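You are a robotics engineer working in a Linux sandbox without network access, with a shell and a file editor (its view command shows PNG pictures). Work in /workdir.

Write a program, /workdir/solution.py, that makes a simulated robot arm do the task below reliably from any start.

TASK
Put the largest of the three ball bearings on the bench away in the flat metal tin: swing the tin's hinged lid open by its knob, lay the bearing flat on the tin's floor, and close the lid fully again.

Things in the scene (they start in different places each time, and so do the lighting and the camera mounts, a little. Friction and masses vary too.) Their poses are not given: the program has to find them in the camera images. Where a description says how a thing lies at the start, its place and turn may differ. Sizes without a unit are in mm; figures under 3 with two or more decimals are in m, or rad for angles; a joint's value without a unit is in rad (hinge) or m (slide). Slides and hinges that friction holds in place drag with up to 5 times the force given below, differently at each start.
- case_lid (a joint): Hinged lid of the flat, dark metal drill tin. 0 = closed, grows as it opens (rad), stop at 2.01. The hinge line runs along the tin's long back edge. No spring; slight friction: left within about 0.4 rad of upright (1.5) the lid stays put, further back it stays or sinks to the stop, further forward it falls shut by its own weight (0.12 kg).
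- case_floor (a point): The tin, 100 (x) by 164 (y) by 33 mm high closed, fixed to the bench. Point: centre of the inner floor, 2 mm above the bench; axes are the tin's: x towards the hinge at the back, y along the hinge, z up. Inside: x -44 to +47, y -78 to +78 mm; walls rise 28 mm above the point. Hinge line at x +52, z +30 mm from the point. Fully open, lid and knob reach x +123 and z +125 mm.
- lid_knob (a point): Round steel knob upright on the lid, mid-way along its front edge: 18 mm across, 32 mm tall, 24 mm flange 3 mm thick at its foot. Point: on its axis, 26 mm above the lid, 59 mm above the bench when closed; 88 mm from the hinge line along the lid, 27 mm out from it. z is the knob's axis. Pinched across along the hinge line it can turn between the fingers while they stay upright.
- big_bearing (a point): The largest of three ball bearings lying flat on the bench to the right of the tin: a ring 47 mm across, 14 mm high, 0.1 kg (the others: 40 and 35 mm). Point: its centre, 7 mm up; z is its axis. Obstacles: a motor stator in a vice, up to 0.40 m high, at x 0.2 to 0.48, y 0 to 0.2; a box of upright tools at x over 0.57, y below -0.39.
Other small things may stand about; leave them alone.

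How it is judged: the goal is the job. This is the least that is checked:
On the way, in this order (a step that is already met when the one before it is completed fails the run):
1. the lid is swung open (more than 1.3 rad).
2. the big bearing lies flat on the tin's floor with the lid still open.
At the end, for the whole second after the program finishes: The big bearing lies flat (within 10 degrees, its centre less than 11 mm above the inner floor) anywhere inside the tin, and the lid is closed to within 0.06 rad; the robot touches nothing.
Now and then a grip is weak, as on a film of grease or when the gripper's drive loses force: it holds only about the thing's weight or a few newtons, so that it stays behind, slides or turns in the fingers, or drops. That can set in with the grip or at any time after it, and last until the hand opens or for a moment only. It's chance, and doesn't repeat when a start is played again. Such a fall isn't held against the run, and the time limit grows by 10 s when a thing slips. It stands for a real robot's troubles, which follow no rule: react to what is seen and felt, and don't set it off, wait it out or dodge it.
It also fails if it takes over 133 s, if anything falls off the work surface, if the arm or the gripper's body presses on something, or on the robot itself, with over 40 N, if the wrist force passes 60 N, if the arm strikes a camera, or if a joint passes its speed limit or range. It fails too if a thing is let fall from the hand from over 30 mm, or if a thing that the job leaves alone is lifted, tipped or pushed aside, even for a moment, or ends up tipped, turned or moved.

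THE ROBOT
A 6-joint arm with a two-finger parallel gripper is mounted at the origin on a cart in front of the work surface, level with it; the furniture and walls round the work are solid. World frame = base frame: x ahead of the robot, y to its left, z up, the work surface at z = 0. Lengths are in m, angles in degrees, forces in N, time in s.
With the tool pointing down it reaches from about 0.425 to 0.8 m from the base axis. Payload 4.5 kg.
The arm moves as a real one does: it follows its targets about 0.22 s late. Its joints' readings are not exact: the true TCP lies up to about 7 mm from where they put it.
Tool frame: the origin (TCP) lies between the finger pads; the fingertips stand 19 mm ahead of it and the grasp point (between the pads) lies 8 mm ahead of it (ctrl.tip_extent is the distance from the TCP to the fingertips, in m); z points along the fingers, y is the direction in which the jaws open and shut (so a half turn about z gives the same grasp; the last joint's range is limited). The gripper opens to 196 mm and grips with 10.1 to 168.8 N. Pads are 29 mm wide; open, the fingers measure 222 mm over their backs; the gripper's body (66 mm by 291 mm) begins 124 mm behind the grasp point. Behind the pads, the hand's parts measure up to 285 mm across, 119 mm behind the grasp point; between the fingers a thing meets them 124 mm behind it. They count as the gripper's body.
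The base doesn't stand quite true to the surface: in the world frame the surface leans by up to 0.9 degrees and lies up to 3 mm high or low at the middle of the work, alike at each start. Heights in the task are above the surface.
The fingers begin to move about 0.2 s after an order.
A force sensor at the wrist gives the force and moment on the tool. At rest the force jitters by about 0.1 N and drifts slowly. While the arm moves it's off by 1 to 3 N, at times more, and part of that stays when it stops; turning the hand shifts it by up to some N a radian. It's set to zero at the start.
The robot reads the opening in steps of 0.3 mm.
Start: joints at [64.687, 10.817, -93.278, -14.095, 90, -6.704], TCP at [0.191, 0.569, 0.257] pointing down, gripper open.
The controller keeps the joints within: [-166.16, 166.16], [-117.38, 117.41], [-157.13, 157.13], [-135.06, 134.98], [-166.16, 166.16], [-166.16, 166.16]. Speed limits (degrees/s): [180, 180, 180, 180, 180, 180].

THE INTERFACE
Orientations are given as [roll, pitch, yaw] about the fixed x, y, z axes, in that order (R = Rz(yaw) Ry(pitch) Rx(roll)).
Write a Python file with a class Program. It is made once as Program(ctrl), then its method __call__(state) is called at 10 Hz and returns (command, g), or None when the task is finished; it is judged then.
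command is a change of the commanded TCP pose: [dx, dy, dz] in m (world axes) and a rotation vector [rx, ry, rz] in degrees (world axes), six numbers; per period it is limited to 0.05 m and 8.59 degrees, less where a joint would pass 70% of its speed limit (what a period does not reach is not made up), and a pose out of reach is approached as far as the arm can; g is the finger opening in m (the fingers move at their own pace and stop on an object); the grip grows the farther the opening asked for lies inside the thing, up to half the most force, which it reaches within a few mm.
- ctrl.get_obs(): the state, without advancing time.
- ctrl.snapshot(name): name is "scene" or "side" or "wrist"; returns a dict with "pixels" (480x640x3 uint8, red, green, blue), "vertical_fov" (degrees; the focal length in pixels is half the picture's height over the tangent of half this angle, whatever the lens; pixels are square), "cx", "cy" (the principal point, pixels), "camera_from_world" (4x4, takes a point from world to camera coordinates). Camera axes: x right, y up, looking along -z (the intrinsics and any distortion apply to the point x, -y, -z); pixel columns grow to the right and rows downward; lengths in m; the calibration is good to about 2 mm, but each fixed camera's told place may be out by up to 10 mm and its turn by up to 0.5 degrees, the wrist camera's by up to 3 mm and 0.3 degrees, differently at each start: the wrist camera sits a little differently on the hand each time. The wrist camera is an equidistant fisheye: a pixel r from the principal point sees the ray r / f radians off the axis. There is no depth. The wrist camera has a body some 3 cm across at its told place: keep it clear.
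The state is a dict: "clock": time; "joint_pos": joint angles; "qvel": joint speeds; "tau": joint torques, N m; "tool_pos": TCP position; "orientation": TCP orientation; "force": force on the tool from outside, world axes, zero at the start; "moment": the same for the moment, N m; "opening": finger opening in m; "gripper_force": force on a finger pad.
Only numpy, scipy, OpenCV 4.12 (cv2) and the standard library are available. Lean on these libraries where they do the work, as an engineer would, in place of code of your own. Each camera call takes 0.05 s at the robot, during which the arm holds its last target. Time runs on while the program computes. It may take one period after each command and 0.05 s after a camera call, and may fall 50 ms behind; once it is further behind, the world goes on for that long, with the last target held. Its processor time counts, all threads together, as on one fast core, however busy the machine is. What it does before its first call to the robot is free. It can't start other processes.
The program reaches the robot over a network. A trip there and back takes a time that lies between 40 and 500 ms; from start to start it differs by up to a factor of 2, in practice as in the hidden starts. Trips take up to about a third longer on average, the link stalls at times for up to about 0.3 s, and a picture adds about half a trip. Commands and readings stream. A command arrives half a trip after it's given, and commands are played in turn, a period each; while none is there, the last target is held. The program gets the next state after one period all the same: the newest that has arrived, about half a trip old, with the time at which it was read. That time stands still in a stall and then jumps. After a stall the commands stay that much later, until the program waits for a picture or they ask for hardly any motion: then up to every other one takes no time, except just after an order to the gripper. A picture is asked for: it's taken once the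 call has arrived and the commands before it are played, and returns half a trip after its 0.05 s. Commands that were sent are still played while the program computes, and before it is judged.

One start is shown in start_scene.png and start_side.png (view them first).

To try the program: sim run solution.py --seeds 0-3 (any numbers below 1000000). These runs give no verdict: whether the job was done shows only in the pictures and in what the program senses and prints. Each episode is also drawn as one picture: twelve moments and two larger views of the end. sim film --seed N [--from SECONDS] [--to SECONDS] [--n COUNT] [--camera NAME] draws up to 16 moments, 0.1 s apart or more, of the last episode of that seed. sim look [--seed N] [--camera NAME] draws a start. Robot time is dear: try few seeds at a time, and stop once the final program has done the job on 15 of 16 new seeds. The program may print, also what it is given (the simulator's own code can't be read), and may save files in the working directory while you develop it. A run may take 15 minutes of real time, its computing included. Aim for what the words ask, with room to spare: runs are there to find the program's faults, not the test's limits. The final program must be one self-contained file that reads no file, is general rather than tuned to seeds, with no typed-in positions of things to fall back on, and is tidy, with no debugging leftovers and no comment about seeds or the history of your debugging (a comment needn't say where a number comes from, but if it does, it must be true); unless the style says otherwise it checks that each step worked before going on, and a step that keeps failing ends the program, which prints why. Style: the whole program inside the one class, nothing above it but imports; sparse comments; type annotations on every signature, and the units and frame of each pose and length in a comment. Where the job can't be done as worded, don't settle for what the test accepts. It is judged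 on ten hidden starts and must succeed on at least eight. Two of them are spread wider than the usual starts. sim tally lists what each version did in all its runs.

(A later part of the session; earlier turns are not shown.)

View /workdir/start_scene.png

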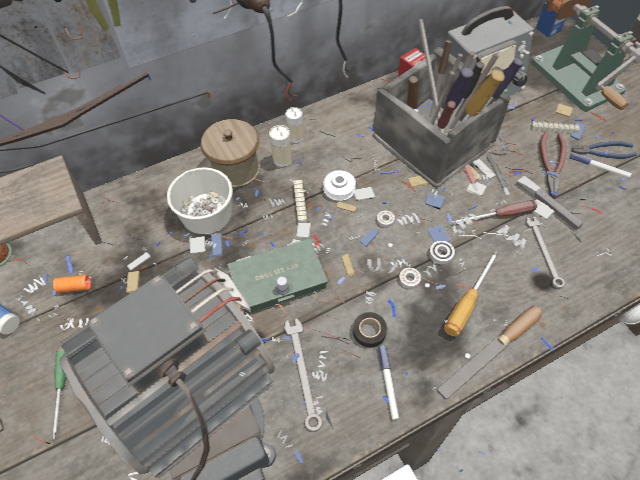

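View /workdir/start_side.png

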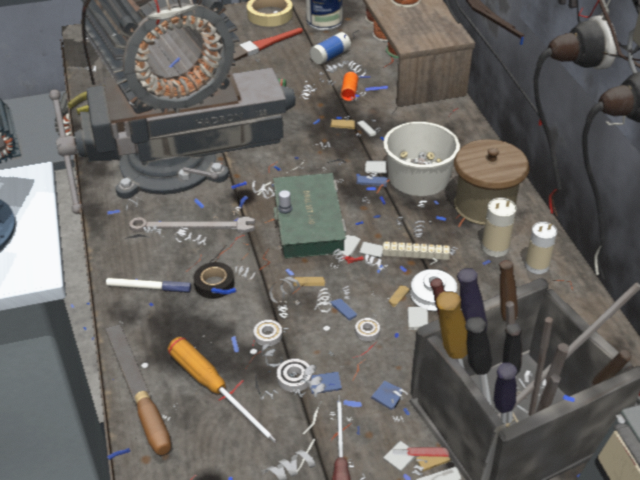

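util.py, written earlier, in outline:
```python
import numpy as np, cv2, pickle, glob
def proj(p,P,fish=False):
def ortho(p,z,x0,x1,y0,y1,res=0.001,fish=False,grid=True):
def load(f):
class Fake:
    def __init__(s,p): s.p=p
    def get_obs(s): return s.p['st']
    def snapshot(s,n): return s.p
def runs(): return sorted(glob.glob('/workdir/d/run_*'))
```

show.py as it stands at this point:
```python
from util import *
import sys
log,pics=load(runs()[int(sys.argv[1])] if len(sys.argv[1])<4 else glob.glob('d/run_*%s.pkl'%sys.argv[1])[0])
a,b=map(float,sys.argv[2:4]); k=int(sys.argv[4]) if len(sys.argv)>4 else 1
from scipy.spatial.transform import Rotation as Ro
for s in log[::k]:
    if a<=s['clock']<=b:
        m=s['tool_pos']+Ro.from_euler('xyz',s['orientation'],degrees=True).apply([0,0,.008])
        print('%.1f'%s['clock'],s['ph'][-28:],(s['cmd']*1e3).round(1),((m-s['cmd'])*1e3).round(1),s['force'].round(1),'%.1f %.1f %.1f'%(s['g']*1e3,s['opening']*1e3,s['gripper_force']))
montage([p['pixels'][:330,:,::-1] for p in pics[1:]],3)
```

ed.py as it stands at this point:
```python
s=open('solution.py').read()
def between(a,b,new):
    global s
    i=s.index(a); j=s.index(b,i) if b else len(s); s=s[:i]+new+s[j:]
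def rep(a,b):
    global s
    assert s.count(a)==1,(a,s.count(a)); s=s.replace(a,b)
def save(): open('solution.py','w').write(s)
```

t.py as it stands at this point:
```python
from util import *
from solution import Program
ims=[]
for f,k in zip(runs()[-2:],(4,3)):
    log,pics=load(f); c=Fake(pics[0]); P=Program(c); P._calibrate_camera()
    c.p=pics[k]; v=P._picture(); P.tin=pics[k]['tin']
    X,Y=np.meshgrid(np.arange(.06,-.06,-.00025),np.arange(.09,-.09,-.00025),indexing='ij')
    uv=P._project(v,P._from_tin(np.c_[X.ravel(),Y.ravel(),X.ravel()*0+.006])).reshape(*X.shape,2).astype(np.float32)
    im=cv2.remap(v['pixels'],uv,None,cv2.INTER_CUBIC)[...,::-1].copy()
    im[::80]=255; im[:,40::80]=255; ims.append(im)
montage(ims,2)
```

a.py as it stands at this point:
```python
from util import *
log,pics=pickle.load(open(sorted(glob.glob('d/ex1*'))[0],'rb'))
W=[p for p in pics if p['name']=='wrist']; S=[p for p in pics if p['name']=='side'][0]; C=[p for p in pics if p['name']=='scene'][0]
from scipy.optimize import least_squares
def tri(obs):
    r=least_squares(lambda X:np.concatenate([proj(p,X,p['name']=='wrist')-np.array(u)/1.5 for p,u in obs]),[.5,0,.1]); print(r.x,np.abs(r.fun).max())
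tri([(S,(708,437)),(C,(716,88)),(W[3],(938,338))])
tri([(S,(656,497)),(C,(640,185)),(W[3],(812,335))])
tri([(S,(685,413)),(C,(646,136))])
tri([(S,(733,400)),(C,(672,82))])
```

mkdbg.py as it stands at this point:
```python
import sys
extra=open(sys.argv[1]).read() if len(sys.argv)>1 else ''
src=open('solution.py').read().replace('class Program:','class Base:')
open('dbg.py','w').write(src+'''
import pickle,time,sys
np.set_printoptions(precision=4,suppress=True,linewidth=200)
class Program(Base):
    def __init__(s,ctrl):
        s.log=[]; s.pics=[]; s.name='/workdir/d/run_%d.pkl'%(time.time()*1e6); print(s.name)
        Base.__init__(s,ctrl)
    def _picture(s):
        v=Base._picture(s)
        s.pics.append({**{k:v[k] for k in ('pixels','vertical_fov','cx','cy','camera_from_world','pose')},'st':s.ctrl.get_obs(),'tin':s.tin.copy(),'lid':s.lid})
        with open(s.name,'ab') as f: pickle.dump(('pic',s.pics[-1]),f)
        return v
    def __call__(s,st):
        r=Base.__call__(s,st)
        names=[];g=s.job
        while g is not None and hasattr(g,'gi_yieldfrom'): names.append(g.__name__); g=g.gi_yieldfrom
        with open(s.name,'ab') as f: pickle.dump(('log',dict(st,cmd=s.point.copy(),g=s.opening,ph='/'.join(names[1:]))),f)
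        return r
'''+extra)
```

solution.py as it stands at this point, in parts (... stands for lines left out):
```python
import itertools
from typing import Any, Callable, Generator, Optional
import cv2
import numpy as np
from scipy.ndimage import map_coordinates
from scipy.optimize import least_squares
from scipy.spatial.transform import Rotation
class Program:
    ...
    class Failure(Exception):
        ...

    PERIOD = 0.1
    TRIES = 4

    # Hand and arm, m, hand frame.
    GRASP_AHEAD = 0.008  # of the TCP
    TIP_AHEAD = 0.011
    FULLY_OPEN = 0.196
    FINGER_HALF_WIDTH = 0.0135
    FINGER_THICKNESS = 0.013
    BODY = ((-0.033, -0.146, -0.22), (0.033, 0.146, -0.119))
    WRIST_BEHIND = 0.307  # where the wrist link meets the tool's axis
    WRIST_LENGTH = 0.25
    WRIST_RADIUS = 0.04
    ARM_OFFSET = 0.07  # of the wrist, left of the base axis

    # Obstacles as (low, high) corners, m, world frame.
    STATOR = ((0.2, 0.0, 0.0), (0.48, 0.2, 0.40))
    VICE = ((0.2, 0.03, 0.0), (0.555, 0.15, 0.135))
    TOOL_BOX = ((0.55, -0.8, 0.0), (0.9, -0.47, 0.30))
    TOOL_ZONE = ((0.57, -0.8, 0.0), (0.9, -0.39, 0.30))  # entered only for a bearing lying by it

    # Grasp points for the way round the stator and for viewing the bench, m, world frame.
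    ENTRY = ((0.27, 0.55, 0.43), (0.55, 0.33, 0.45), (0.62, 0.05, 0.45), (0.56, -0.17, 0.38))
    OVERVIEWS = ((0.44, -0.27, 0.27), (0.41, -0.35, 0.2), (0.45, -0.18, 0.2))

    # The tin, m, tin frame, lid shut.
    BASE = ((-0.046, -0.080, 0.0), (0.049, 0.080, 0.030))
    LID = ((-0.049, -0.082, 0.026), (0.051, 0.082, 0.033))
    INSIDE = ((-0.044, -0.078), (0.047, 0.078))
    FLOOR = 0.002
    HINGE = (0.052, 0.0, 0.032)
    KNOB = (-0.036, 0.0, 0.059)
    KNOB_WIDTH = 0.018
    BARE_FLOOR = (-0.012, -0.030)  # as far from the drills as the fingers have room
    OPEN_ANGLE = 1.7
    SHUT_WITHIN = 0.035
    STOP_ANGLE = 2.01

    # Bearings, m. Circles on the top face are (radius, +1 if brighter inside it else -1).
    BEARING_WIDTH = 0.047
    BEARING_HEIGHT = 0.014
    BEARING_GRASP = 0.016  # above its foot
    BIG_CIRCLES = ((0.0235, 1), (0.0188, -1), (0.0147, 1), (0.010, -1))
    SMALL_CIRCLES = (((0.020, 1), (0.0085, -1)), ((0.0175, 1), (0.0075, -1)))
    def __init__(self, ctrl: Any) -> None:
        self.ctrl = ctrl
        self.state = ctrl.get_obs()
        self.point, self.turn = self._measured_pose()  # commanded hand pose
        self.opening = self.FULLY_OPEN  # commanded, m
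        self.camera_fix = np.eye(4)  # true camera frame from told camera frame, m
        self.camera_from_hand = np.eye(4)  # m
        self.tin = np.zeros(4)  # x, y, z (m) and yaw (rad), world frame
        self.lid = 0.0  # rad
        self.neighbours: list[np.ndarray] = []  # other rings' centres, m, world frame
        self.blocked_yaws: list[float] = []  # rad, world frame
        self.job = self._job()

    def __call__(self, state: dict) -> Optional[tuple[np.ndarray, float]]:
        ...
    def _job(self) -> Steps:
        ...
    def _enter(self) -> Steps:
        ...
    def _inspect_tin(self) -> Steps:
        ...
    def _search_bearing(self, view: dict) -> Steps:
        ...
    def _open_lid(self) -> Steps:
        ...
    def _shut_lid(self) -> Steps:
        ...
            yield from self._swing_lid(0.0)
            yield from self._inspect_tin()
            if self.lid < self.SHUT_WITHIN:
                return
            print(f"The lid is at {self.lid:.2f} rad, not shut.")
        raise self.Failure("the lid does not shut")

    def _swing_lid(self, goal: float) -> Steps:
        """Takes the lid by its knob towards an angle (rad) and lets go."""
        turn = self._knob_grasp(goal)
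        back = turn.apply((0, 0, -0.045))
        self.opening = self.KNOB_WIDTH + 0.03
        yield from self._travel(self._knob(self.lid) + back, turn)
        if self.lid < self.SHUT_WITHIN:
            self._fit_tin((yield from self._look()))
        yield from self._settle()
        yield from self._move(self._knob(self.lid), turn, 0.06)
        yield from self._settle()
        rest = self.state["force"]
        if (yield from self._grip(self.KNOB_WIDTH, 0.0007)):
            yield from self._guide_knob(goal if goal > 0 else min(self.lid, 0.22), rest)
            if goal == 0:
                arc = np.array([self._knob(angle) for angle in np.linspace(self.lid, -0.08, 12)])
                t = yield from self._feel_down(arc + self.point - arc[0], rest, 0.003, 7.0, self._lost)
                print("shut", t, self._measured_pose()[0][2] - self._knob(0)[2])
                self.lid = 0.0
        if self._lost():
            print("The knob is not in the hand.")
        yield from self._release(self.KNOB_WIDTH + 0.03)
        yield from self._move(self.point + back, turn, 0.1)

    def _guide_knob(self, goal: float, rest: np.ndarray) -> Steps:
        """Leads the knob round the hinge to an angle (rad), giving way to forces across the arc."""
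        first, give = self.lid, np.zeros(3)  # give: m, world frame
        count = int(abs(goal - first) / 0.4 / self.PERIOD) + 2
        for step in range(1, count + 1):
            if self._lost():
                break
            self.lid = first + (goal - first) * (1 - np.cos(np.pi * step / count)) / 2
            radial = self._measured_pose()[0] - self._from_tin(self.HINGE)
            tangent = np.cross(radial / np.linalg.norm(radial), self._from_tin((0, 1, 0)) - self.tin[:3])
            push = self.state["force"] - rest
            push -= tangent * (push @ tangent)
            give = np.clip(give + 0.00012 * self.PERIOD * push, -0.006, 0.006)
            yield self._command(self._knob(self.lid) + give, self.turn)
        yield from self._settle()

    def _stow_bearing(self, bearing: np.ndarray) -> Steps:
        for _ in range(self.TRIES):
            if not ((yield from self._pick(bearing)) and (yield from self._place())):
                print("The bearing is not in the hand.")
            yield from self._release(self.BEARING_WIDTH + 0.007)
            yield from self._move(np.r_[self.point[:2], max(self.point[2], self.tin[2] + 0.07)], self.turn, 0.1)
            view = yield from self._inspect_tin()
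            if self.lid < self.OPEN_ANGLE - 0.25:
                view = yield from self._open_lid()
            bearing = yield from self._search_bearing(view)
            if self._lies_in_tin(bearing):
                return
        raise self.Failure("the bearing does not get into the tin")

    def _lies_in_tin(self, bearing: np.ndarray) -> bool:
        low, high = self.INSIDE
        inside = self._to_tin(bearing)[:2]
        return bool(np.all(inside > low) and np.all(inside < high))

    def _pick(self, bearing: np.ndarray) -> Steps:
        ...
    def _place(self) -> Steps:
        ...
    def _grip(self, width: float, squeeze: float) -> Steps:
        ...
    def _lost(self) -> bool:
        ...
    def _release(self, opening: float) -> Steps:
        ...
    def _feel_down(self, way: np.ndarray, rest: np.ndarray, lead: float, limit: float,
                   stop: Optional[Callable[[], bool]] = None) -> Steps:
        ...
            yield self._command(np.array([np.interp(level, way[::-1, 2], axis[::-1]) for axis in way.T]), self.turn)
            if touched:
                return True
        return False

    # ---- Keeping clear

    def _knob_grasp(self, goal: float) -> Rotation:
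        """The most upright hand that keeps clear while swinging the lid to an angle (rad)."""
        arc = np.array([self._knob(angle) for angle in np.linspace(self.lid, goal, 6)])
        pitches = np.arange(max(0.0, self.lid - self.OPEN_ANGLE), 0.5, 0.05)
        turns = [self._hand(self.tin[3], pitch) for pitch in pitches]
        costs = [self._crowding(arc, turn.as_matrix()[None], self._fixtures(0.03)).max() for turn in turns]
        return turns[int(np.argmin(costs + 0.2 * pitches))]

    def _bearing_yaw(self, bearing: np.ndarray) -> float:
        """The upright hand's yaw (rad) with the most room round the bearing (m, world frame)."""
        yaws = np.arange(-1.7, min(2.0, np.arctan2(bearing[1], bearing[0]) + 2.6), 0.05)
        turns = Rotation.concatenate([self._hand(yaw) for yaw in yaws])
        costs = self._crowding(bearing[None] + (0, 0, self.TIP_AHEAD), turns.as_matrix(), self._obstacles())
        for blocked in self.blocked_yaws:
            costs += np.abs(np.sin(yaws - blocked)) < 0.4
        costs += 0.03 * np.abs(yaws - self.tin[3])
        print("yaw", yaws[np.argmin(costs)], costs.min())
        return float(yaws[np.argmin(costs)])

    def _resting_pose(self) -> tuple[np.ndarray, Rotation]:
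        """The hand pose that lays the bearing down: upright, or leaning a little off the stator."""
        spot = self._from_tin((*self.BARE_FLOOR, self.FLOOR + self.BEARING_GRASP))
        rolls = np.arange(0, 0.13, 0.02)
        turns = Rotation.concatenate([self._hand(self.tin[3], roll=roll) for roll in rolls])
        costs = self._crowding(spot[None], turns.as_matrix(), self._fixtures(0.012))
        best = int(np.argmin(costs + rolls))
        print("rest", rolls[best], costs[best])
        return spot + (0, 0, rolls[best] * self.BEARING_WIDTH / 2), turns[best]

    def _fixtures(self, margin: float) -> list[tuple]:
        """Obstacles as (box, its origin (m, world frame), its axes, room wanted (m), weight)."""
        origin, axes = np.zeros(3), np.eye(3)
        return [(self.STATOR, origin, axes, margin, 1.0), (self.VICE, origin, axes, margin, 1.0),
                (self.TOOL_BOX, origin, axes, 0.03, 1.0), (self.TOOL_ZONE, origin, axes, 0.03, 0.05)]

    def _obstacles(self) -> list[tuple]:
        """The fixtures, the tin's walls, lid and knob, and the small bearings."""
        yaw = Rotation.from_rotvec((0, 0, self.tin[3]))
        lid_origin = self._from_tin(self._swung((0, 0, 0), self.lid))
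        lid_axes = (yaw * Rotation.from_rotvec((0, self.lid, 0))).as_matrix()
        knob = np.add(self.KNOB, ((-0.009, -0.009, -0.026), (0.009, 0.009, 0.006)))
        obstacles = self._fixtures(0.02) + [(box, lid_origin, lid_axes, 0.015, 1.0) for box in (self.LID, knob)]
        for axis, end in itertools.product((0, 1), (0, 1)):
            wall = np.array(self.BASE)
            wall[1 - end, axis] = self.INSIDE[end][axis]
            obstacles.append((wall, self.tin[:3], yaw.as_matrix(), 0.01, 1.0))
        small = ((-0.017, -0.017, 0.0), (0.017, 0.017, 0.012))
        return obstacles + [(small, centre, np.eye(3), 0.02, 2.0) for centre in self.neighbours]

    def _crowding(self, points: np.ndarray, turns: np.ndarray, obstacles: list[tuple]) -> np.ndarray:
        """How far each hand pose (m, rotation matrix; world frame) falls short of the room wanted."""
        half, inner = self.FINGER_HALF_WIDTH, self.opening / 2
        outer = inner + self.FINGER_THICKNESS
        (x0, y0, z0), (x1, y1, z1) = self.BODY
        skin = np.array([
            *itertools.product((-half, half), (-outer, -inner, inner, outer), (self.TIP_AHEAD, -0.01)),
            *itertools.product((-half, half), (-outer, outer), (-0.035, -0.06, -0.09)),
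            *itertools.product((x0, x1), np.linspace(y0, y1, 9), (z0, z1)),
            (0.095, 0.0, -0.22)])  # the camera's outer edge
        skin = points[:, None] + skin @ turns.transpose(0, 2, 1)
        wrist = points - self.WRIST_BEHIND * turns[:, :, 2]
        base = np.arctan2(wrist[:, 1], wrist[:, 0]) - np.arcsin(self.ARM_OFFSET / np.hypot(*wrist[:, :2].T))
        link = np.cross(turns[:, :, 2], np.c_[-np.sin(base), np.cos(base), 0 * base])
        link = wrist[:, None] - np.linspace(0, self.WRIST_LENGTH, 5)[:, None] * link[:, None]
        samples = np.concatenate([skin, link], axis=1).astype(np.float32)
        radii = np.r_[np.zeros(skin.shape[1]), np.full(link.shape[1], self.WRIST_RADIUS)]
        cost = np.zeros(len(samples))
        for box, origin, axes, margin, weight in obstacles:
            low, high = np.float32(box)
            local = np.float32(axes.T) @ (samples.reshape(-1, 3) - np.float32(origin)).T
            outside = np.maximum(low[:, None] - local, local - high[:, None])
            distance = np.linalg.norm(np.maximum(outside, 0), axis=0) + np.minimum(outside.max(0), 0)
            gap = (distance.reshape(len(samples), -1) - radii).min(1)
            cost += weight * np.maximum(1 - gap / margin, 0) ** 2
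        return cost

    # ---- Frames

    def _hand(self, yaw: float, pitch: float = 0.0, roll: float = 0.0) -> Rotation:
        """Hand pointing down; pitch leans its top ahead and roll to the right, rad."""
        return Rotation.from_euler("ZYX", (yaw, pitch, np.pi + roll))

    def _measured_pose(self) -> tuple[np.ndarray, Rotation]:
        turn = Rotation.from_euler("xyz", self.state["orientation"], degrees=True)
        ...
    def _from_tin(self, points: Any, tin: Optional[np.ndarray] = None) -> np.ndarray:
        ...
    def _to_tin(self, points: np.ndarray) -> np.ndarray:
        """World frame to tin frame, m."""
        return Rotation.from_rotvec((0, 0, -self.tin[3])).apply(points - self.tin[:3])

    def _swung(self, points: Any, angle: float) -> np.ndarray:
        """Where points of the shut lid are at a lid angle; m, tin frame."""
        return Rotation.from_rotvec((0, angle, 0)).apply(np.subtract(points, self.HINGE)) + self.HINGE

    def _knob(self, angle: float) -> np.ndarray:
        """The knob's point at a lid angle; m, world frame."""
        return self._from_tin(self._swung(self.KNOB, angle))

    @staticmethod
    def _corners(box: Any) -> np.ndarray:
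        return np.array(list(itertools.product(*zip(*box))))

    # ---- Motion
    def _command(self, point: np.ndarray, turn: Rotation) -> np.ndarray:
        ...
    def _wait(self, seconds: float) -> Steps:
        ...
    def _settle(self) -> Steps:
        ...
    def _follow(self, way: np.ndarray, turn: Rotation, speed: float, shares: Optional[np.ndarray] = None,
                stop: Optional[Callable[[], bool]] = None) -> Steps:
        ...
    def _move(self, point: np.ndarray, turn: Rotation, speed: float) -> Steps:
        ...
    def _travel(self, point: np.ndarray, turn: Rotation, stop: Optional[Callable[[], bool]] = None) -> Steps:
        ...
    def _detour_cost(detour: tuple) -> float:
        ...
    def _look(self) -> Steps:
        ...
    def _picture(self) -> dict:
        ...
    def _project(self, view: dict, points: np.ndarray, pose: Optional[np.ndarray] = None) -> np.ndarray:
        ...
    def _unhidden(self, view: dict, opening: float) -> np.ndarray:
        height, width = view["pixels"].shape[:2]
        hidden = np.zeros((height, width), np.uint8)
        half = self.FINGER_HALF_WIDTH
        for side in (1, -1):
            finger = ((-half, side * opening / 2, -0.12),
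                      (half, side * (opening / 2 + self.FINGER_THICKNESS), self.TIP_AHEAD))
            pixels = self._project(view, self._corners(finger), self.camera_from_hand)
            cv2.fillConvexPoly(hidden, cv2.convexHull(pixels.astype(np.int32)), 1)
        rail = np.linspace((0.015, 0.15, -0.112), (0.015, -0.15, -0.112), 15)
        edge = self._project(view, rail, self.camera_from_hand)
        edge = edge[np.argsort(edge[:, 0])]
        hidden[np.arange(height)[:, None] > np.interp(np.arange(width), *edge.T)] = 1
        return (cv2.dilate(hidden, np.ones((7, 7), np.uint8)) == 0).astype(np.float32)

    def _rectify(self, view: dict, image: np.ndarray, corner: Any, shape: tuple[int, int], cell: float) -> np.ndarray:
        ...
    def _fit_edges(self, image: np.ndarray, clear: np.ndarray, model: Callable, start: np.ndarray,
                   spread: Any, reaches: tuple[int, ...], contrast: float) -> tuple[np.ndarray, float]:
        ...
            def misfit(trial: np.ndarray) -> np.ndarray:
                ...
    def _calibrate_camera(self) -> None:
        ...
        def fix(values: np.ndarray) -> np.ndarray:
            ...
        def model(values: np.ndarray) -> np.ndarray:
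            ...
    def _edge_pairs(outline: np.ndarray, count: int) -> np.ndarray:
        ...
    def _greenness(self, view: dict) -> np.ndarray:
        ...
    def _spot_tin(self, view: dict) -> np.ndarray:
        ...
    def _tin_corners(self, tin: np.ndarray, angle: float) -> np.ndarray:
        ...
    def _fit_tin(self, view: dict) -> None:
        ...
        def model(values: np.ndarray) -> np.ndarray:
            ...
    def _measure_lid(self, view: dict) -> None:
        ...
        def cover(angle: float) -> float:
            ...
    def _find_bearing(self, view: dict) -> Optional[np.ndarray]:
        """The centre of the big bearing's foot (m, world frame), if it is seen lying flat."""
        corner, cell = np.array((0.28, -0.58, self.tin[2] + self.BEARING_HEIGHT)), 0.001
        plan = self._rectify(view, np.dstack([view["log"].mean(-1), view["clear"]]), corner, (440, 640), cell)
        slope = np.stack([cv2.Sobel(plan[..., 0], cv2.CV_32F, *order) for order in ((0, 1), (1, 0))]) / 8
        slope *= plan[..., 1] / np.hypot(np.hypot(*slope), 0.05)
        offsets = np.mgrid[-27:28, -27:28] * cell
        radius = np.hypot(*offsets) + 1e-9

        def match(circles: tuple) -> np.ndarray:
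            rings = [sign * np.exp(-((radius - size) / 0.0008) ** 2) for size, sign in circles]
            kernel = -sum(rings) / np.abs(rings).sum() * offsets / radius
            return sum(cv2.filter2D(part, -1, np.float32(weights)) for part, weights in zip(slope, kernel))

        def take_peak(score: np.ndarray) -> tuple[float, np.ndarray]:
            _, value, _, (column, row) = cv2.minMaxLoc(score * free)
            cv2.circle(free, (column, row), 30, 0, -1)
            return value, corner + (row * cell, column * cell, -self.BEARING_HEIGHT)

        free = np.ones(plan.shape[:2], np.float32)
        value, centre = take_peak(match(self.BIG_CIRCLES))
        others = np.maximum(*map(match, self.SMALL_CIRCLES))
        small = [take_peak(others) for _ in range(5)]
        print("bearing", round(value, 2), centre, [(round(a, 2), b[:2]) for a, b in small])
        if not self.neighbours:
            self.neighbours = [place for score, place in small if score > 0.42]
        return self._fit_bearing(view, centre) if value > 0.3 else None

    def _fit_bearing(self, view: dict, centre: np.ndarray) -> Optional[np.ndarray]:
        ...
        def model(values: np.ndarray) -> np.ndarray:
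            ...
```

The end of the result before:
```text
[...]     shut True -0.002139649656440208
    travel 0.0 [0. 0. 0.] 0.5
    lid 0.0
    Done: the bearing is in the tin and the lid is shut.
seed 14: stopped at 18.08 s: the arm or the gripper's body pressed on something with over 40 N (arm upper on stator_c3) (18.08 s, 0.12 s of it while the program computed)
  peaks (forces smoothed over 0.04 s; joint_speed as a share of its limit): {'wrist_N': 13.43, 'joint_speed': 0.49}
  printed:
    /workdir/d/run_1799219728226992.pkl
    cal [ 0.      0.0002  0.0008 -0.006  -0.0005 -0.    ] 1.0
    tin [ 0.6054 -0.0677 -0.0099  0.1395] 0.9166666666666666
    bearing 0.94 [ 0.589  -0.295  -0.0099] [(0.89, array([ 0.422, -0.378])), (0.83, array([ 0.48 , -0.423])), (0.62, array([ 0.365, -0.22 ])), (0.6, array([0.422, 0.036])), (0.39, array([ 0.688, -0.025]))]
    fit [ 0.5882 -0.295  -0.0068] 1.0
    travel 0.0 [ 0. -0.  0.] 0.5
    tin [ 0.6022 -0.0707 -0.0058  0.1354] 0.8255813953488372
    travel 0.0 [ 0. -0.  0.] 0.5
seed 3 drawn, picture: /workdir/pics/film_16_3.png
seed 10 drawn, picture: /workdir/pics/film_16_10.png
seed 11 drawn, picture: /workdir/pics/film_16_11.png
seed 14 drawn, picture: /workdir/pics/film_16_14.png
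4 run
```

```bash
cd /workdir; python3 -c "
from util import *
log,pics=load(glob.glob('d/run_*226992.pkl')[0])
for s in log[-10:]: print(s['clock'],s['cmd'],s['tool_pos'],s['orientation'],s['joint_pos'])
for n in ('825948','735837','772788'):
  log,pics=load(glob.glob('d/run_*%s.pkl'%n)[0]); L=[s for s in log if s['clock']>8]
  s=max(L,key=lambda s:s['joint_pos'][1]); print(s['ph'],s['joint_pos'])
"; python3 show.py 122213 10 67 1 | awk '{l=$0; gsub(/[][]/," "); f=sqrt($9^2+$10^2+$11^2); if(f>17) print l}' | cut -c1-130 | awk 'NR%2'; sim film --seed 14 --from 17.9 --to 18.08 --n 2 --camera scene
```

View /workdir/pics/film_16_14.png

```text
16.9417 [ 0.6909 -0.0558  0.1111] [ 0.6949 -0.0565  0.1206] [179.809   25.6005   7.9799] [ -7.4999  54.9156 -34.2546  25.5683  83.1923 -14.0286]
17.0333 [ 0.6909 -0.0558  0.1111] [ 0.6948 -0.0565  0.12  ] [179.8241  25.6509   7.9739] [ -7.4997  54.9689 -34.2548  25.5684  83.1973 -14.0168]
17.1333 [ 0.6922 -0.0556  0.1138] [ 0.6947 -0.0562  0.1195] [179.8801  25.6775   7.9696] [ -7.4981  55.0091 -34.255   25.5683  83.2477 -14.0068]
17.2333 [ 0.6958 -0.0551  0.1212] [ 0.6947 -0.0558  0.1192] [179.9208  25.6895   7.977 ] [ -7.4868  55.0312 -34.2551  25.5681  83.286  -14.0007]
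17.3333 [ 0.7006 -0.0544  0.1314] [ 0.6947 -0.0556  0.119 ] [179.9452  25.6955   7.9835] [ -7.4771  55.0434 -34.255   25.5682  83.3096 -13.9964]
17.4333 [ 0.7055 -0.0537  0.1415] [ 0.6947 -0.0554  0.1189] [179.9598  25.6979   7.9879] [ -7.4701  55.049  -34.2548  25.569   83.3242 -13.9933]
17.525 [ 0.709  -0.0533  0.1489] [ 0.6946 -0.0553  0.1189] [179.9715  25.7087   7.9921] [ -7.4664  55.0522 -34.2547  25.5792  83.3328 -13.9922]
17.625 [ 0.7103 -0.0531  0.1516] [ 0.6944 -0.0552  0.1189] [-179.9976   25.7902    8.0032] [ -7.4596  55.1377 -34.0606  25.7744  83.3412 -13.986 ]
17.7167 [ 0.7081 -0.0548  0.152 ] [ 0.6955 -0.055   0.1211] [-179.9894   25.8061    8.0048] [ -7.4387  55.4835 -32.9614  26.5475  83.3535 -13.9664]
17.8417 [ 0.7015 -0.0599  0.1532] [ 0.6994 -0.0546  0.1285] [-179.9978   25.7793    8.0012] [ -7.375   56.7133 -29.1337  29.1241  83.3801 -13.9083]
_shut_lid/_swing_lid/_move/_follow [ -6.9139  59.1644 -18.8287  39.019   82.2401 -14.8239]
_open_lid/_inspect_tin/_travel/_follow [-17.8031  42.3162 -52.1361  18.2135  87.5821  -5.7201]
_shut_lid/_swing_lid/_move/_follow [-12.7789  56.1047 -24.8422  35.7837  83.5078 -12.6434]
13.6 n_lid/_swing_lid/_guide_knob [ 493.5 -257.1  110.5] [-34.4   5.2 -27.4] [-14.9   7.7   7.8] 17.3 17.6 17.0
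13.8 n_lid/_swing_lid/_guide_knob [ 503.4 -258.5  114.8] [-37.8   5.5 -24.3] [-15.8   9.5  10.9] 17.3 17.6 17.2
52.0 t_lid/_swing_lid/_guide_knob [ 496.8 -257.   110.8] [37.1 -5.7  6.4] [  2.9  -0.6 -19.6] 17.3 17.6 17.1
52.2 t_lid/_swing_lid/_guide_knob [ 487.1 -255.6  105.5] [36.9 -5.6 11.7] [  6.   -3.6 -26.4] 17.3 17.6 17.3
52.4 t_lid/_swing_lid/_guide_knob [ 478.5 -254.4   99.2] [35.5 -5.4 16.9] [  8.8  -4.5 -26. ] 17.3 17.6 17.6
52.6 t_lid/_swing_lid/_guide_knob [ 471.2 -253.3   92.6] [33.8 -5.1 21.6] [ 11.2  -3.4 -24.7] 17.3 17.6 17.9
52.8 t_lid/_swing_lid/_guide_knob [ 465.2 -252.5   86. ] [29.9 -4.6 24.6] [ 12.6  -3.  -19.2] 17.3 17.6 18.2
62.3 shut_lid/_swing_lid/_release [ 444.5 -248.7   48.5] [ 2.8 -1.7  3. ] [-5.5  8.7 24.4] 48.0 17.6 17.0
62.5 shut_lid/_swing_lid/_release [ 444.5 -248.7   48.5] [ 2.8 -1.8  2.8] [-11.7  13.3  36.2] 48.0 17.6 17.1
62.7 shut_lid/_swing_lid/_release [ 444.5 -248.7   48.5] [ 2.9 -1.8  2.6] [-6.9 11.7 32.4] 48.0 17.6 17.1
65.2  [ 409.8 -375.5  184.2] [  5.1  15.8 -11.1] [-0.  -0.6  1.2] 48.0 48.1 0.0
picture: /workdir/pics/part_4_14.png
```

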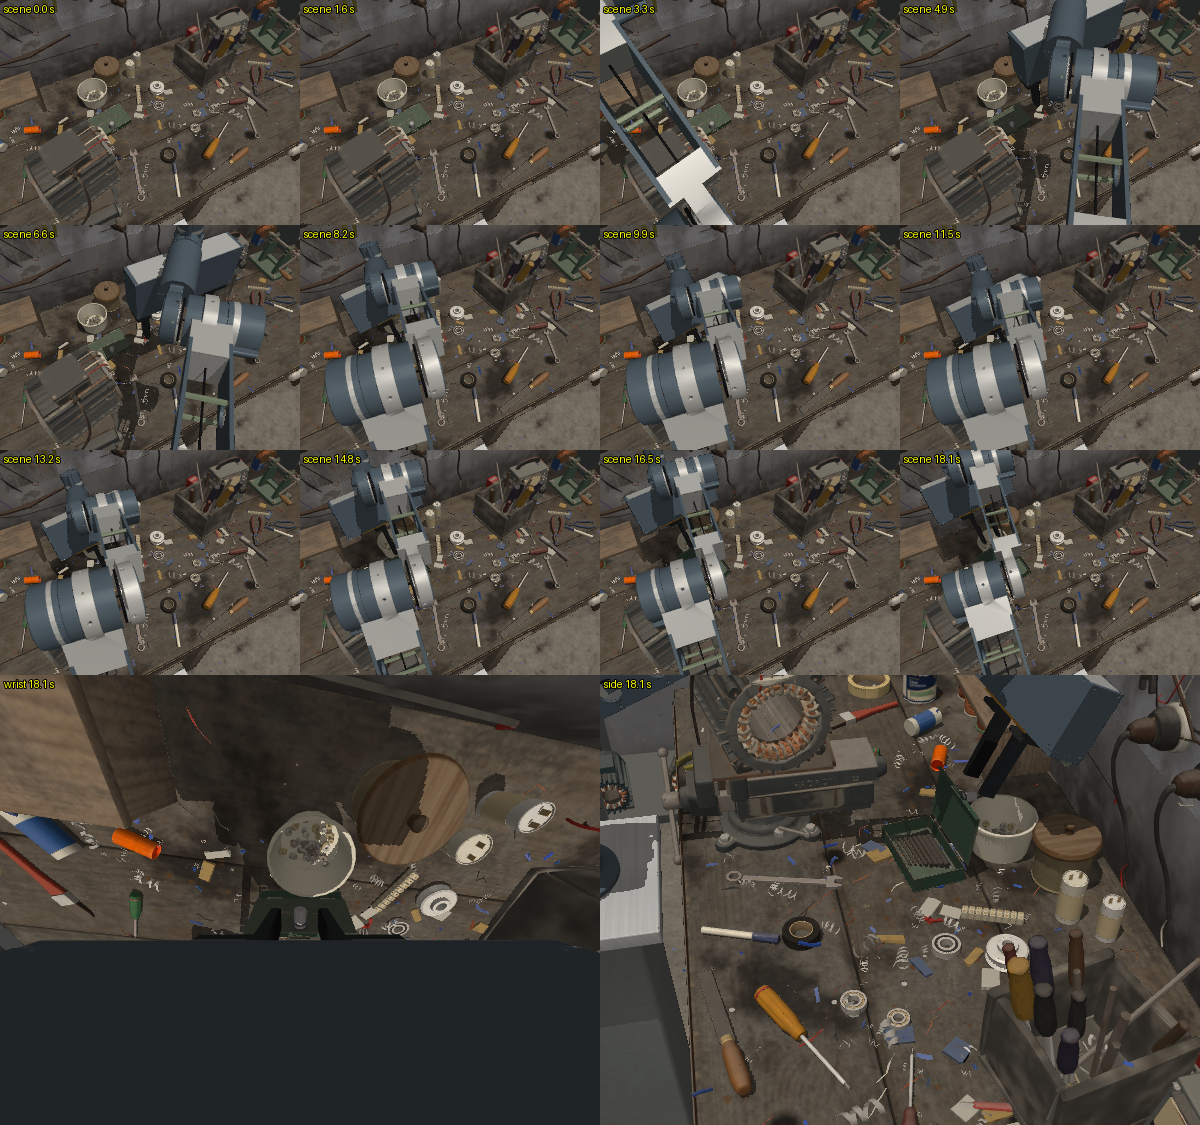

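```bash
cd /workdir; cat > e4.py <<'E'
from ed import *
import ed
rep('''    WRIST_LENGTH = 0.25
    WRIST_RADIUS = 0.04
    ARM_OFFSET = 0.07  # of the wrist, left of the base axis
''','''    WRIST_OFFSET = 0.07  # left of the base axis
    WRIST_LINK, FOREARM, UPPER_ARM = 0.2245, 0.311, 0.374
    SHOULDER_HEIGHT = 0.264
    WRIST_RADIUS, ELBOW_RADIUS = 0.042, 0.07
    ELBOW_WIDTH = 0.15  # left of the forearm
''')
rep("    KNOB_WIDTH =","    KNOB_PIVOT = (-0.036, 0.0, 0.054)  # about which it turns between the pads\n    KNOB_WIDTH =")
between("    def _swing_lid(","    def _stow_bearing(",'''    def _swing_lid(self, goal: float) -> Steps:
        """Takes the lid by its knob towards an angle (rad) and lets go."""
        self.opening = self.KNOB_WIDTH + 0.03
        pitches = self._knob_pitches()
        turn = self._knob_hand(self.lid, pitches)
        yield from self._travel(self._knob(self.lid) + turn.apply(self.STAND_OFF), turn)
        if self.lid < self.SHUT_WITHIN:
            self._fit_tin((yield from self._look()))
            turn = self._knob_hand(self.lid, pitches)
        yield from self._settle()
        yield from self._move(self._knob(self.lid) + (0, 0, 0.002), turn, 0.06)
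        yield from self._settle()
        rest = self.state["force"]
        if (yield from self._grip(self.KNOB_WIDTH, 0.0007)):
            yield from self._guide_knob(goal if goal > 0 else min(self.lid, 0.22), pitches, rest)
            if goal == 0:
                yield from self._seat_lid(rest)
        if self._lost():
            print("The knob is not in the hand.")
        yield from self._release(self.KNOB_WIDTH + 0.03)
        yield from self._move(self.point + self.turn.apply(self.STAND_OFF), self.turn, 0.1)

    def _guide_knob(self, goal: float, pitches: tuple[float, float], rest: np.ndarray) -> Steps:
        """Leads the knob round the hinge to an angle (rad), giving way to forces across the arc."""
        first = self.lid
        offset = self.point - self._knob(first, self.KNOB_PIVOT)  # m, world frame
        give = np.zeros(3)  # m, world frame
        hinge_axis = self._from_tin((0, 1, 0)) - self.tin[:3]
        count = int(abs(goal - first) / 0.4 / self.PERIOD) + 2
        for step in range(1, count + 1):
            if self._lost():
                break
            self.lid = first + (goal - first) * (1 - np.cos(np.pi * step / count)) / 2
            radial = self._measured_pose()[0] - self._from_tin(self.HINGE)
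            tangent = np.cross(radial / np.linalg.norm(radial), hinge_axis)
            push = self.state["force"] - rest
            push -= tangent * (push @ tangent)
            give = np.clip(give + 0.00012 * self.PERIOD * push, -0.006, 0.006)
            point = self._knob(self.lid, self.KNOB_PIVOT) + offset + give
            yield self._command(point, self._knob_hand(self.lid, pitches))
        yield from self._settle()
        print("give", self._to_tin(give + self.tin[:3]) * 1000, self._to_tin(self._measured_pose()[0] - self._knob(self.lid) + self.tin[:3]) * 1000)

    def _seat_lid(self, rest: np.ndarray) -> Steps:
        """Eases the nearly shut lid down until it is felt to rest on the tin."""
        for angle, lead in (0.05, 0.0025), (-0.08, 0.0012):
            if angle < self.lid:
                arc = np.array([self._knob(step, self.KNOB_PIVOT) for step in np.linspace(self.lid, angle, 8)])
                self.lid = max(angle, 0.0)
                if (yield from self._feel_down(arc + self.point - arc[0], rest, lead, 6.0, self._lost)):
                    print("shut", angle, self._measured_pose()[0][2] - self._knob(0)[2])
                    return

''')
rep('''    def _knob(self, angle: float) -> np.ndarray:
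        """The knob's point at a lid angle; m, world frame."""
        return self._from_tin(self._swung(self.KNOB, angle))
''','''    def _knob(self, angle: float, point: Any = KNOB) -> np.ndarray:
        """A point of the knob at a lid angle (rad); m, world frame."""
        return self._from_tin(self._swung(point, angle))

    def _knob_hand(self, angle: float, pitches: tuple[float, float]) -> Rotation:
        """The hand on the knob at a lid angle, given its pitches at the shut and open lid (rad)."""
        overhang = max(0.0, angle - self.OPEN_ANGLE)
        return self._hand(self.tin[3], max(overhang, np.interp(angle, (0, self.OPEN_ANGLE), pitches)))
''')
rep("    FULLY_OPEN =","    STAND_OFF = (0.0, 0.0, -0.045)\n    FULLY_OPEN =")
between("    def _knob_grasp(","    def _bearing_yaw(",'''    def _knob_pitches(self) -> tuple[float, float]:
        """The least pitches (rad) at the shut and the open lid that keep the arm clear."""
        angles = np.linspace(0, self.OPEN_ANGLE, 5)
        arc = np.array([self._knob(angle) for angle in angles])

        def cost(pitches: tuple[float, float]) -> float:
            turns = np.array([self._knob_hand(angle, pitches).as_matrix() for angle in angles])
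            points = np.vstack([arc, arc + turns @ self.STAND_OFF])
            return self._crowding(points, np.vstack([turns, turns]), self._fixtures(0.02)).max() + 0.1 * sum(pitches)

        best = min(itertools.product(np.arange(0, 0.45, 0.1), np.arange(0, 0.35, 0.1)), key=cost)
        print("pitch", best, cost(best))
        return best

''')
between("        wrist = points - self.WRIST_BEHIND","        cost = np.zeros(len(samples))",'''        arm, radii = self._arm_spheres(points, turns)
        samples = np.concatenate([skin, arm], axis=1).astype(np.float32)
        radii = np.r_[np.zeros(skin.shape[1]), radii]
''')
rep('''    # ---- Frames
''','''    def _arm_spheres(self, points: np.ndarray, turns: np.ndarray) -> tuple[np.ndarray, np.ndarray]:
        """Centres (m, world frame) and radii (m) of spheres on wrist and elbow for each hand pose."""
        wrist = points - self.WRIST_BEHIND * turns[:, :, 2]
        base = np.arctan2(wrist[:, 1], wrist[:, 0]) - np.arcsin(self.WRIST_OFFSET / np.hypot(*wrist[:, :2].T))
        ahead, left = np.c_[np.cos(base), np.sin(base), 0 * base], np.c_[-np.sin(base), np.cos(base), 0 * base]
        link = np.cross(turns[:, :, 2], left)
        link *= self.WRIST_LINK / np.linalg.norm(link, axis=1, keepdims=True)
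        out, up = np.sum((wrist - link) * ahead, axis=1), (wrist - link)[:, 2] - self.SHOULDER_HEIGHT
        span = np.hypot(out, up)
        cosine = (self.UPPER_ARM ** 2 + span ** 2 - self.FOREARM ** 2) / (2 * self.UPPER_ARM * span)
        rise = (np.arctan2(up, out) + np.arccos(np.clip(cosine, -1, 1)))[:, None]
        elbow = self.UPPER_ARM * (np.cos(rise) * ahead + np.sin(rise) * (0, 0, 1)) + (0, 0, self.SHOULDER_HEIGHT)
        centres = [wrist - share * link for share in np.linspace(0, 1.1, 5)]
        centres += [elbow + share * self.ELBOW_WIDTH * left for share in (0, 0.5, 1)]
        return np.stack(centres, axis=1), np.repeat((self.WRIST_RADIUS, self.ELBOW_RADIUS), (5, 3))

    # ---- Frames
''')
rep('''        costs += 0.03 * np.abs(yaws - self.tin[3])
''','''        for side in (1, -1):
            fingers = bearing + turns.apply((0, side * (self.opening + self.FINGER_THICKNESS) / 2, 0))
            room = map_coordinates(self.room, ((fingers[:, :2] - self.PLAN_CORNER) / self.PLAN_CELL).T, mode="nearest", order=1)
            costs += 0.2 * np.maximum(1 - room / 0.018, 0) ** 2
        costs += 0.03 * np.abs(yaws - self.tin[3])
''')
rep('''        corner, cell = np.array((0.28, -0.58, self.tin[2] + self.BEARING_HEIGHT)), 0.001
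        plan = self._rectify(view, np.dstack([view["log"].mean(-1), view["clear"]]), corner, (440, 640), cell)
''','''        corner, cell = np.r_[self.PLAN_CORNER, self.tin[2] + self.BEARING_HEIGHT], self.PLAN_CELL
        plan = self._rectify(view, np.dstack([view["log"].mean(-1), view["clear"]]), corner, self.PLAN_SHAPE, cell)
        bright = np.uint8(plan[..., 0] > np.median(plan[plan[..., 1] > 0, 0]) + 0.45)
        bulky = cv2.morphologyEx(bright, cv2.MORPH_OPEN, np.ones((13, 13), np.uint8))
        self.room = cv2.distanceTransform(1 - bulky, cv2.DIST_L2, 3) * cell
''')
rep('''    # The tin, m,''','''    # The plan of the bench on which bearings are sought, m, world frame.
    PLAN_CORNER, PLAN_CELL, PLAN_SHAPE = (0.28, -0.58), 0.001, (440, 640)

    # The tin, m,''')
rep('''        self.blocked_yaws:''','''        self.room = np.zeros(self.PLAN_SHAPE)  # distance to the nearest bulky thing on the plan, m
        self.blocked_yaws:''')
rep("np.eye(3), 0.02, 2.0) for centre","np.eye(3), 0.025, 2.0) for centre")
rep('''        print("bearing", round(value, 2), centre, [(round(a, 2), b[:2]) for a, b in small])''','''        print("bearing", round(value, 2), centre)''')
save()
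E
python3 e4.py; cat > t.py <<'E'
from util import *
from solution import Program
from scipy.spatial.transform import Rotation as Ro
import time
log,pics=load(glob.glob('d/run_*226992.pkl')[0]); c=Fake(pics[0]); P=Program(c); P._calibrate_camera()
c.p=pics[1]; v=P._picture(); P.tin=P._spot_tin(v); P._fit_tin(v); P._find_bearing(v)
cv2.imwrite('o.png',np.clip(P.room*8000,0,255).astype(np.uint8)[::-1,::-1])
s=log[-1]; R=Ro.from_euler('xyz',s['orientation'],degrees=True)
print(P._arm_spheres(s['tool_pos'][None]+R.apply([0,0,.008]),R.as_matrix()[None])[0], .264+.374*np.cos(np.radians(s['joint_pos'][1])))
P.opening=.048
for tin in [(.602,-.07,.135),(.572,-.074,.17),(.533,-.122,-.2),(.62,-.04,.25),(.62,-.04,-.25),(.55,-.06,.25),(.55,-.06,-.25),(.5,-.12,.25),(.48,-.255,-.15),(.58,-.27,.2)]:
    P.tin=np.array([tin[0],tin[1],-.006,tin[2]]); t=time.time(); print(tin); P._knob_pitches(); P._resting_pose(); 
print(time.time()-t)
E
python3 t.py
```

```text
cal [ 0.      0.0002  0.0007 -0.006  -0.0005 -0.    ] 1.0
tin [ 0.6055 -0.0677 -0.0099  0.1395] 0.9166666666666666
bearing 0.94 [ 0.589  -0.295  -0.0099]
fit [ 0.5883 -0.295  -0.0068] 1.0
[[[ 0.8282 -0.0365  0.3977]
  [ 0.7727 -0.0293  0.4238]
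  [ 0.7172 -0.0221  0.4499]
  [ 0.6617 -0.015   0.4759]
  [ 0.6062 -0.0078  0.502 ]
  [ 0.3098 -0.0401  0.4697]
  [ 0.3194  0.0343  0.4697]
  [ 0.329   0.1087  0.4697]]] 0.46926176959387034
(0.602, -0.07, 0.135)
pitch (np.float64(0.4), np.float64(0.1)) 2.304692169959276
rest 0.12 0.0
(0.572, -0.074, 0.17)
pitch (np.float64(0.4), np.float64(0.1)) 3.1476417787530084
rest 0.12 0.0
(0.533, -0.122, -0.2)
pitch (np.float64(0.4), np.float64(0.0)) 0.04007513842621717
rest 0.02 0.0016297557412948318
(0.62, -0.04, 0.25)
pitch (np.float64(0.4), np.float64(0.1)) 3.272943444820136
rest 0.12 1.512908624637498
(0.62, -0.04, -0.25)
pitch (np.float64(0.4), np.float64(0.1)) 1.6365843070600314
rest 0.12 3.4224707108865973
(0.55, -0.06, 0.25)
pitch (np.float64(0.30000000000000004), np.float64(0.0)) 6.21362321014777
rest 0.12 0.7934737426911339
(0.55, -0.06, -0.25)
pitch (np.float64(0.4), np.float64(0.1)) 1.1207015915404954
rest 0.12 2.589052670331711
(0.5, -0.12, 0.25)
pitch (np.float64(0.1), np.float64(0.2)) 3.5117807590661596
rest 0.02 0.019416593035233097
(0.48, -0.255, -0.15)
pitch (np.float64(0.0), np.float64(0.0)) 0.08850197073313036
rest 0.0 0.0
(0.58, -0.27, 0.2)
pitch (np.float64(0.0), np.float64(0.0)) 0.16012000623737432
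rest 0.0 0.4859839161824926
0.008658885955810547
```

```bash
cd /workdir; cat > a.py <<'E'
from util import *
import itertools
log,pics=pickle.load(open(sorted(glob.glob('d/ex1*'))[0],'rb'))
S=[p for p in pics if p['name']=='side'][0]; C=[p for p in pics if p['name']=='scene'][0]
D=[pickle.load(open(f,'rb')) for f in sorted(glob.glob('d/dump*'))]
W=load(runs()[0])[1][1]
def box(im,p,lo,hi,col,fish):
    c=np.array(list(itertools.product(*zip(lo,hi))))
    for i in range(8):
        for j in (1,2,4):
            if not i&j: cv2.polylines(im,[(proj(p,np.linspace(c[i],c[i|j],20),fish)*2.5).astype(np.int32)],False,col)
ims=[]
a=np.linspace(0,6.283,60)
for p,fish,r0 in ((C,0,230),(D[1]['side'],0,0),(W,1,100)):
    im=cv2.resize(p['pixels'][...,::-1],None,fx=2.5,fy=2.5)
    box(im,p,(0.31,0.055,0.35),(0.39,0.145,0.40),(0,0,255),fish)
    for y in (0.008,0.175): cv2.polylines(im,[(proj(p,np.c_[0.355+0.105*np.cos(a),a*0+y,0.25+0.105*np.sin(a)],fish)*2.5).astype(np.int32)],False,(0,255,0))
    ims.append(im[int(r0*2.5):int(r0*2.5)+620,:750])
montage(ims,3)
E
python3 a.py
```

View /workdir/o.png

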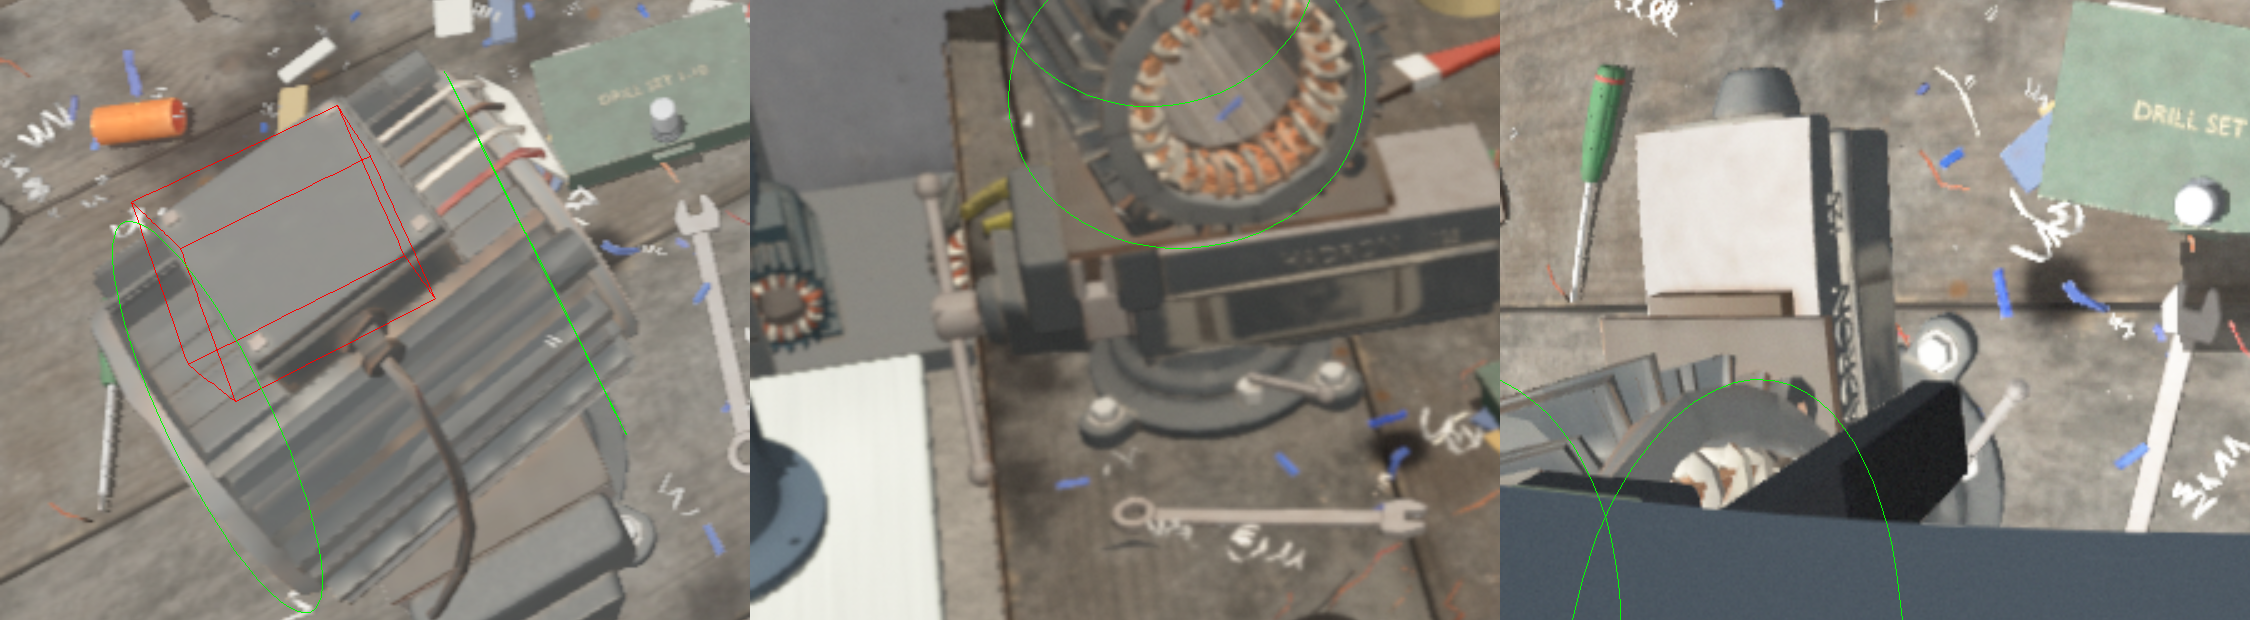

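```bash
cd /workdir; cat > e5.py <<'E'
from ed import *
import ed
rep("    STATOR = ((0.2, 0.0, 0.0), (0.48, 0.2, 0.40))\n","""    STATOR = (((0.2, 0.0, 0.0), (0.48, 0.2, 0.31)), ((0.25, 0.0, 0.0), (0.445, 0.2, 0.365)),
              ((0.28, 0.03, 0.0), (0.41, 0.2, 0.40)))
""")
between("        return [(self.STATOR,","    def _obstacles(",'''        near = [(box, origin, axes, margin, 1.0) for box in (*self.STATOR, self.VICE)]
        return near + [(self.TOOL_BOX, origin, axes, 0.03, 1.0), (self.TOOL_ZONE, origin, axes, 0.03, 0.05)]

''')
between("        spot = self._from_tin((*self.BARE_FLOOR","    def _fixtures(",'''        rolls = np.arange(0, 0.21, 0.02)
        spots = self._from_tin((*self.BARE_FLOOR, self.FLOOR + self.BEARING_GRASP)
                               + np.outer(rolls, (0, self.BASE[1][2] / 2, self.BEARING_WIDTH / 2)))
        turns = Rotation.concatenate([self._hand(self.tin[3], roll=roll) for roll in rolls])
        costs = self._crowding(spots, turns.as_matrix(), self._fixtures(0.012))
        best = int(np.argmin(costs + rolls))
        print("rest", rolls[best], costs[best])
        return spots[best], turns[best]

''')
rep("np.arange(0, 0.45, 0.1), np.arange(0, 0.35, 0.1)","np.arange(0, 0.55, 0.1), np.arange(0, 0.35, 0.1)")
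save()
E
python3 e5.py; python3 t.py | paste - - - ; python3 mkdbg.py; sim run dbg.py --seeds 14,20,21,22 | grep -v -e travel -e '  cal' -e '  fit'
```

```text
cal [ 0.      0.0002  0.0007 -0.006  -0.0005 -0.    ] 1.0	tin [ 0.6055 -0.0677 -0.0099  0.1395] 0.9166666666666666	bearing 0.94 [ 0.589  -0.295  -0.0099]
fit [ 0.5883 -0.295  -0.0068] 1.0	[[[ 0.8282 -0.0365  0.3977]	  [ 0.7727 -0.0293  0.4238]
  [ 0.7172 -0.0221  0.4499]	  [ 0.6617 -0.015   0.4759]	  [ 0.6062 -0.0078  0.502 ]
  [ 0.3098 -0.0401  0.4697]	  [ 0.3194  0.0343  0.4697]	  [ 0.329   0.1087  0.4697]]] 0.46926176959387034
(0.602, -0.07, 0.135)	pitch (np.float64(0.4), np.float64(0.1)) 0.05	rest 0.12 0.0
(0.572, -0.074, 0.17)	pitch (np.float64(0.5), np.float64(0.1)) 0.06	rest 0.12 0.0037338453641622966
(0.533, -0.122, -0.2)	pitch (np.float64(0.30000000000000004), np.float64(0.0)) 0.030000000000000006	rest 0.02 0.0029769481495441974
(0.62, -0.04, 0.25)	pitch (np.float64(0.4), np.float64(0.1)) 0.05	rest 0.2 0.002788132397841403
(0.62, -0.04, -0.25)	pitch (np.float64(0.4), np.float64(0.1)) 0.05	rest 0.2 1.2068602720889992
(0.55, -0.06, 0.25)	pitch (np.float64(0.5), np.float64(0.2)) 0.540943987952488	rest 0.2 0.4985623772265626
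(0.55, -0.06, -0.25)	pitch (np.float64(0.4), np.float64(0.1)) 0.05	rest 0.2 0.6230730857425213
(0.5, -0.12, 0.25)	pitch (np.float64(0.4), np.float64(0.0)) 4.495273884234521	rest 0.04 0.0
(0.48, -0.255, -0.15)	pitch (np.float64(0.0), np.float64(0.0)) 0.08850197073313036	rest 0.0 0.0
(0.58, -0.27, 0.2)	pitch (np.float64(0.0), np.float64(0.0)) 0.16012000623737432	rest 0.0 0.4859839161824926
0.010387182235717773		
seed 14: stopped at 37.31 s: the force at the wrist passed 60 N (37.31 s, 0.17 s of it while the program computed)
  peaks (forces smoothed over 0.04 s; joint_speed as a share of its limit): {'wrist_N': 62.7, 'joint_speed': 0.23}
  printed:
    /workdir/d/run_1799219898017857.pkl
    tin [ 0.6054 -0.0677 -0.0099  0.1395] 0.9166666666666666
    bearing 0.94 [ 0.589  -0.295  -0.0099]
    pitch (np.float64(0.4), np.float64(0.1)) 0.05
    tin [ 0.6022 -0.0706 -0.006   0.1353] 0.8255813953488372
    give [ 1.213   2.345  -1.4968] [-3.5913  1.6062  8.4648]
    lid 1.71
    yaw -0.7999999999999992 0.030554593398345684
    rest 0.12 0.0
    floor -0.0012410675742519552
seed 20: ran (58.83 s, 0.37 s of it while the program computed)
  peaks (forces smoothed over 0.04 s; joint_speed as a share of its limit): {'wrist_N': 31.78, 'joint_speed': 0.37}
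  printed:
    /workdir/d/run_1799219898179410.pkl
    tin [ 0.5555 -0.1357 -0.0097  0.0048] 0.9270833333333334
    bearing 0.94 [ 0.557  -0.388  -0.0097]
    pitch (np.float64(0.2), np.float64(0.0)) 0.020328700787953298
    tin [ 0.5536 -0.1368 -0.0063  0.0043] 0.8214285714285714
    give [ 1.0582  1.9055 -0.6788] [-3.5161  1.1457  8.4997]
    lid 1.71
    yaw 1.8000000000000032 0.20669248160119813
    rest 0.0 0.0
    floor 0.0008770749339355836
    lid 1.71
    bearing 0.94 [ 0.544  -0.167  -0.0063]
    pitch (np.float64(0.2), np.float64(0.0)) 0.020000000000000004
    give [ 0.3833  1.3904 -0.3797] [ 4.2895  0.8214 -2.8017]
    shut -0.08 -0.004158638459342404
    lid 0.0
    Done: the bearing is in the tin and the lid is shut.
seed 21: ran (61.61 s, 0.44 s of it while the program computed)
  peaks (forces smoothed over 0.04 s; joint_speed as a share of its limit): {'wrist_N': 48.09, 'joint_speed': 0.26}
  printed:
    /workdir/d/run_1799219898193716.pkl
    tin [ 0.5902 -0.061  -0.0124 -0.1701] 0.96875
    bearing 0.84 [ 0.516  -0.406  -0.0124]
    pitch (np.float64(0.4), np.float64(0.1)) 0.05
    tin [ 0.5883 -0.0626 -0.0065 -0.1715] 0.9069767441860465
    give [ 0.9463  2.5413 -0.3871] [-4.0836  1.3831  8.1967]
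    lid 1.7
    yaw -1.5499999999999998 0.3589515813643111
    rest 0.18 0.008305149173009492
    floor -7.659054489864668e-05
    lid 1.7
    bearing 0.94 [ 0.573  -0.086  -0.0065]
    pitch (np.float64(0.4), np.float64(0.1)) 0.05
    give [ 0.2499  1.2947 -0.3528] [ 4.0967  0.7254 -2.9225]
    shut -0.08 -0.004686494290404769
    lid 0.0
    Done: the bearing is in the tin and the lid is shut.
seed 22: ran (64.58 s, 0.38 s of it while the program computed)
  peaks (forces smoothed over 0.04 s; joint_speed as a share of its limit): {'wrist_N': 29.57, 'joint_speed': 0.36}
  printed:
    /workdir/d/run_1799219898201051.pkl
    tin [ 0.5379 -0.1245 -0.0116  0.0576] 0.9583333333333334
    bearing 0.89 [ 0.556  -0.421  -0.0116]
    pitch (np.float64(0.4), np.float64(0.0)) 0.043282406070239685
    tin [ 0.5358 -0.1263 -0.0064  0.0547] 0.9069767441860465
    give [ 0.7436  2.3478 -1.1952] [-3.9888  1.4526  8.8266]
    lid 1.72
    yaw 1.950000000000003 0.6236644126610239
    rest 0.0 0.0
    floor 0.0008623472379523378
    lid 1.72
    bearing 0.94 [ 0.528  -0.157  -0.0064]
    pitch (np.float64(0.4), np.float64(0.0)) 0.04000000000000001
    give [ 0.3443  2.1342 -0.677 ] [ 4.1629  0.8955 -3.2006]
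    shut -0.08 -0.004088914425080664
    lid 0.0
    Done: the bearing is in the tin and the lid is shut.
seed 14 drawn, picture: /workdir/pics/film_20_14.png
seed 20 drawn, picture: /workdir/pics/film_20_20.png
seed 21 drawn, picture: /workdir/pics/film_20_21.png
seed 22 drawn, picture: /workdir/pics/film_20_22.png
4 run
```

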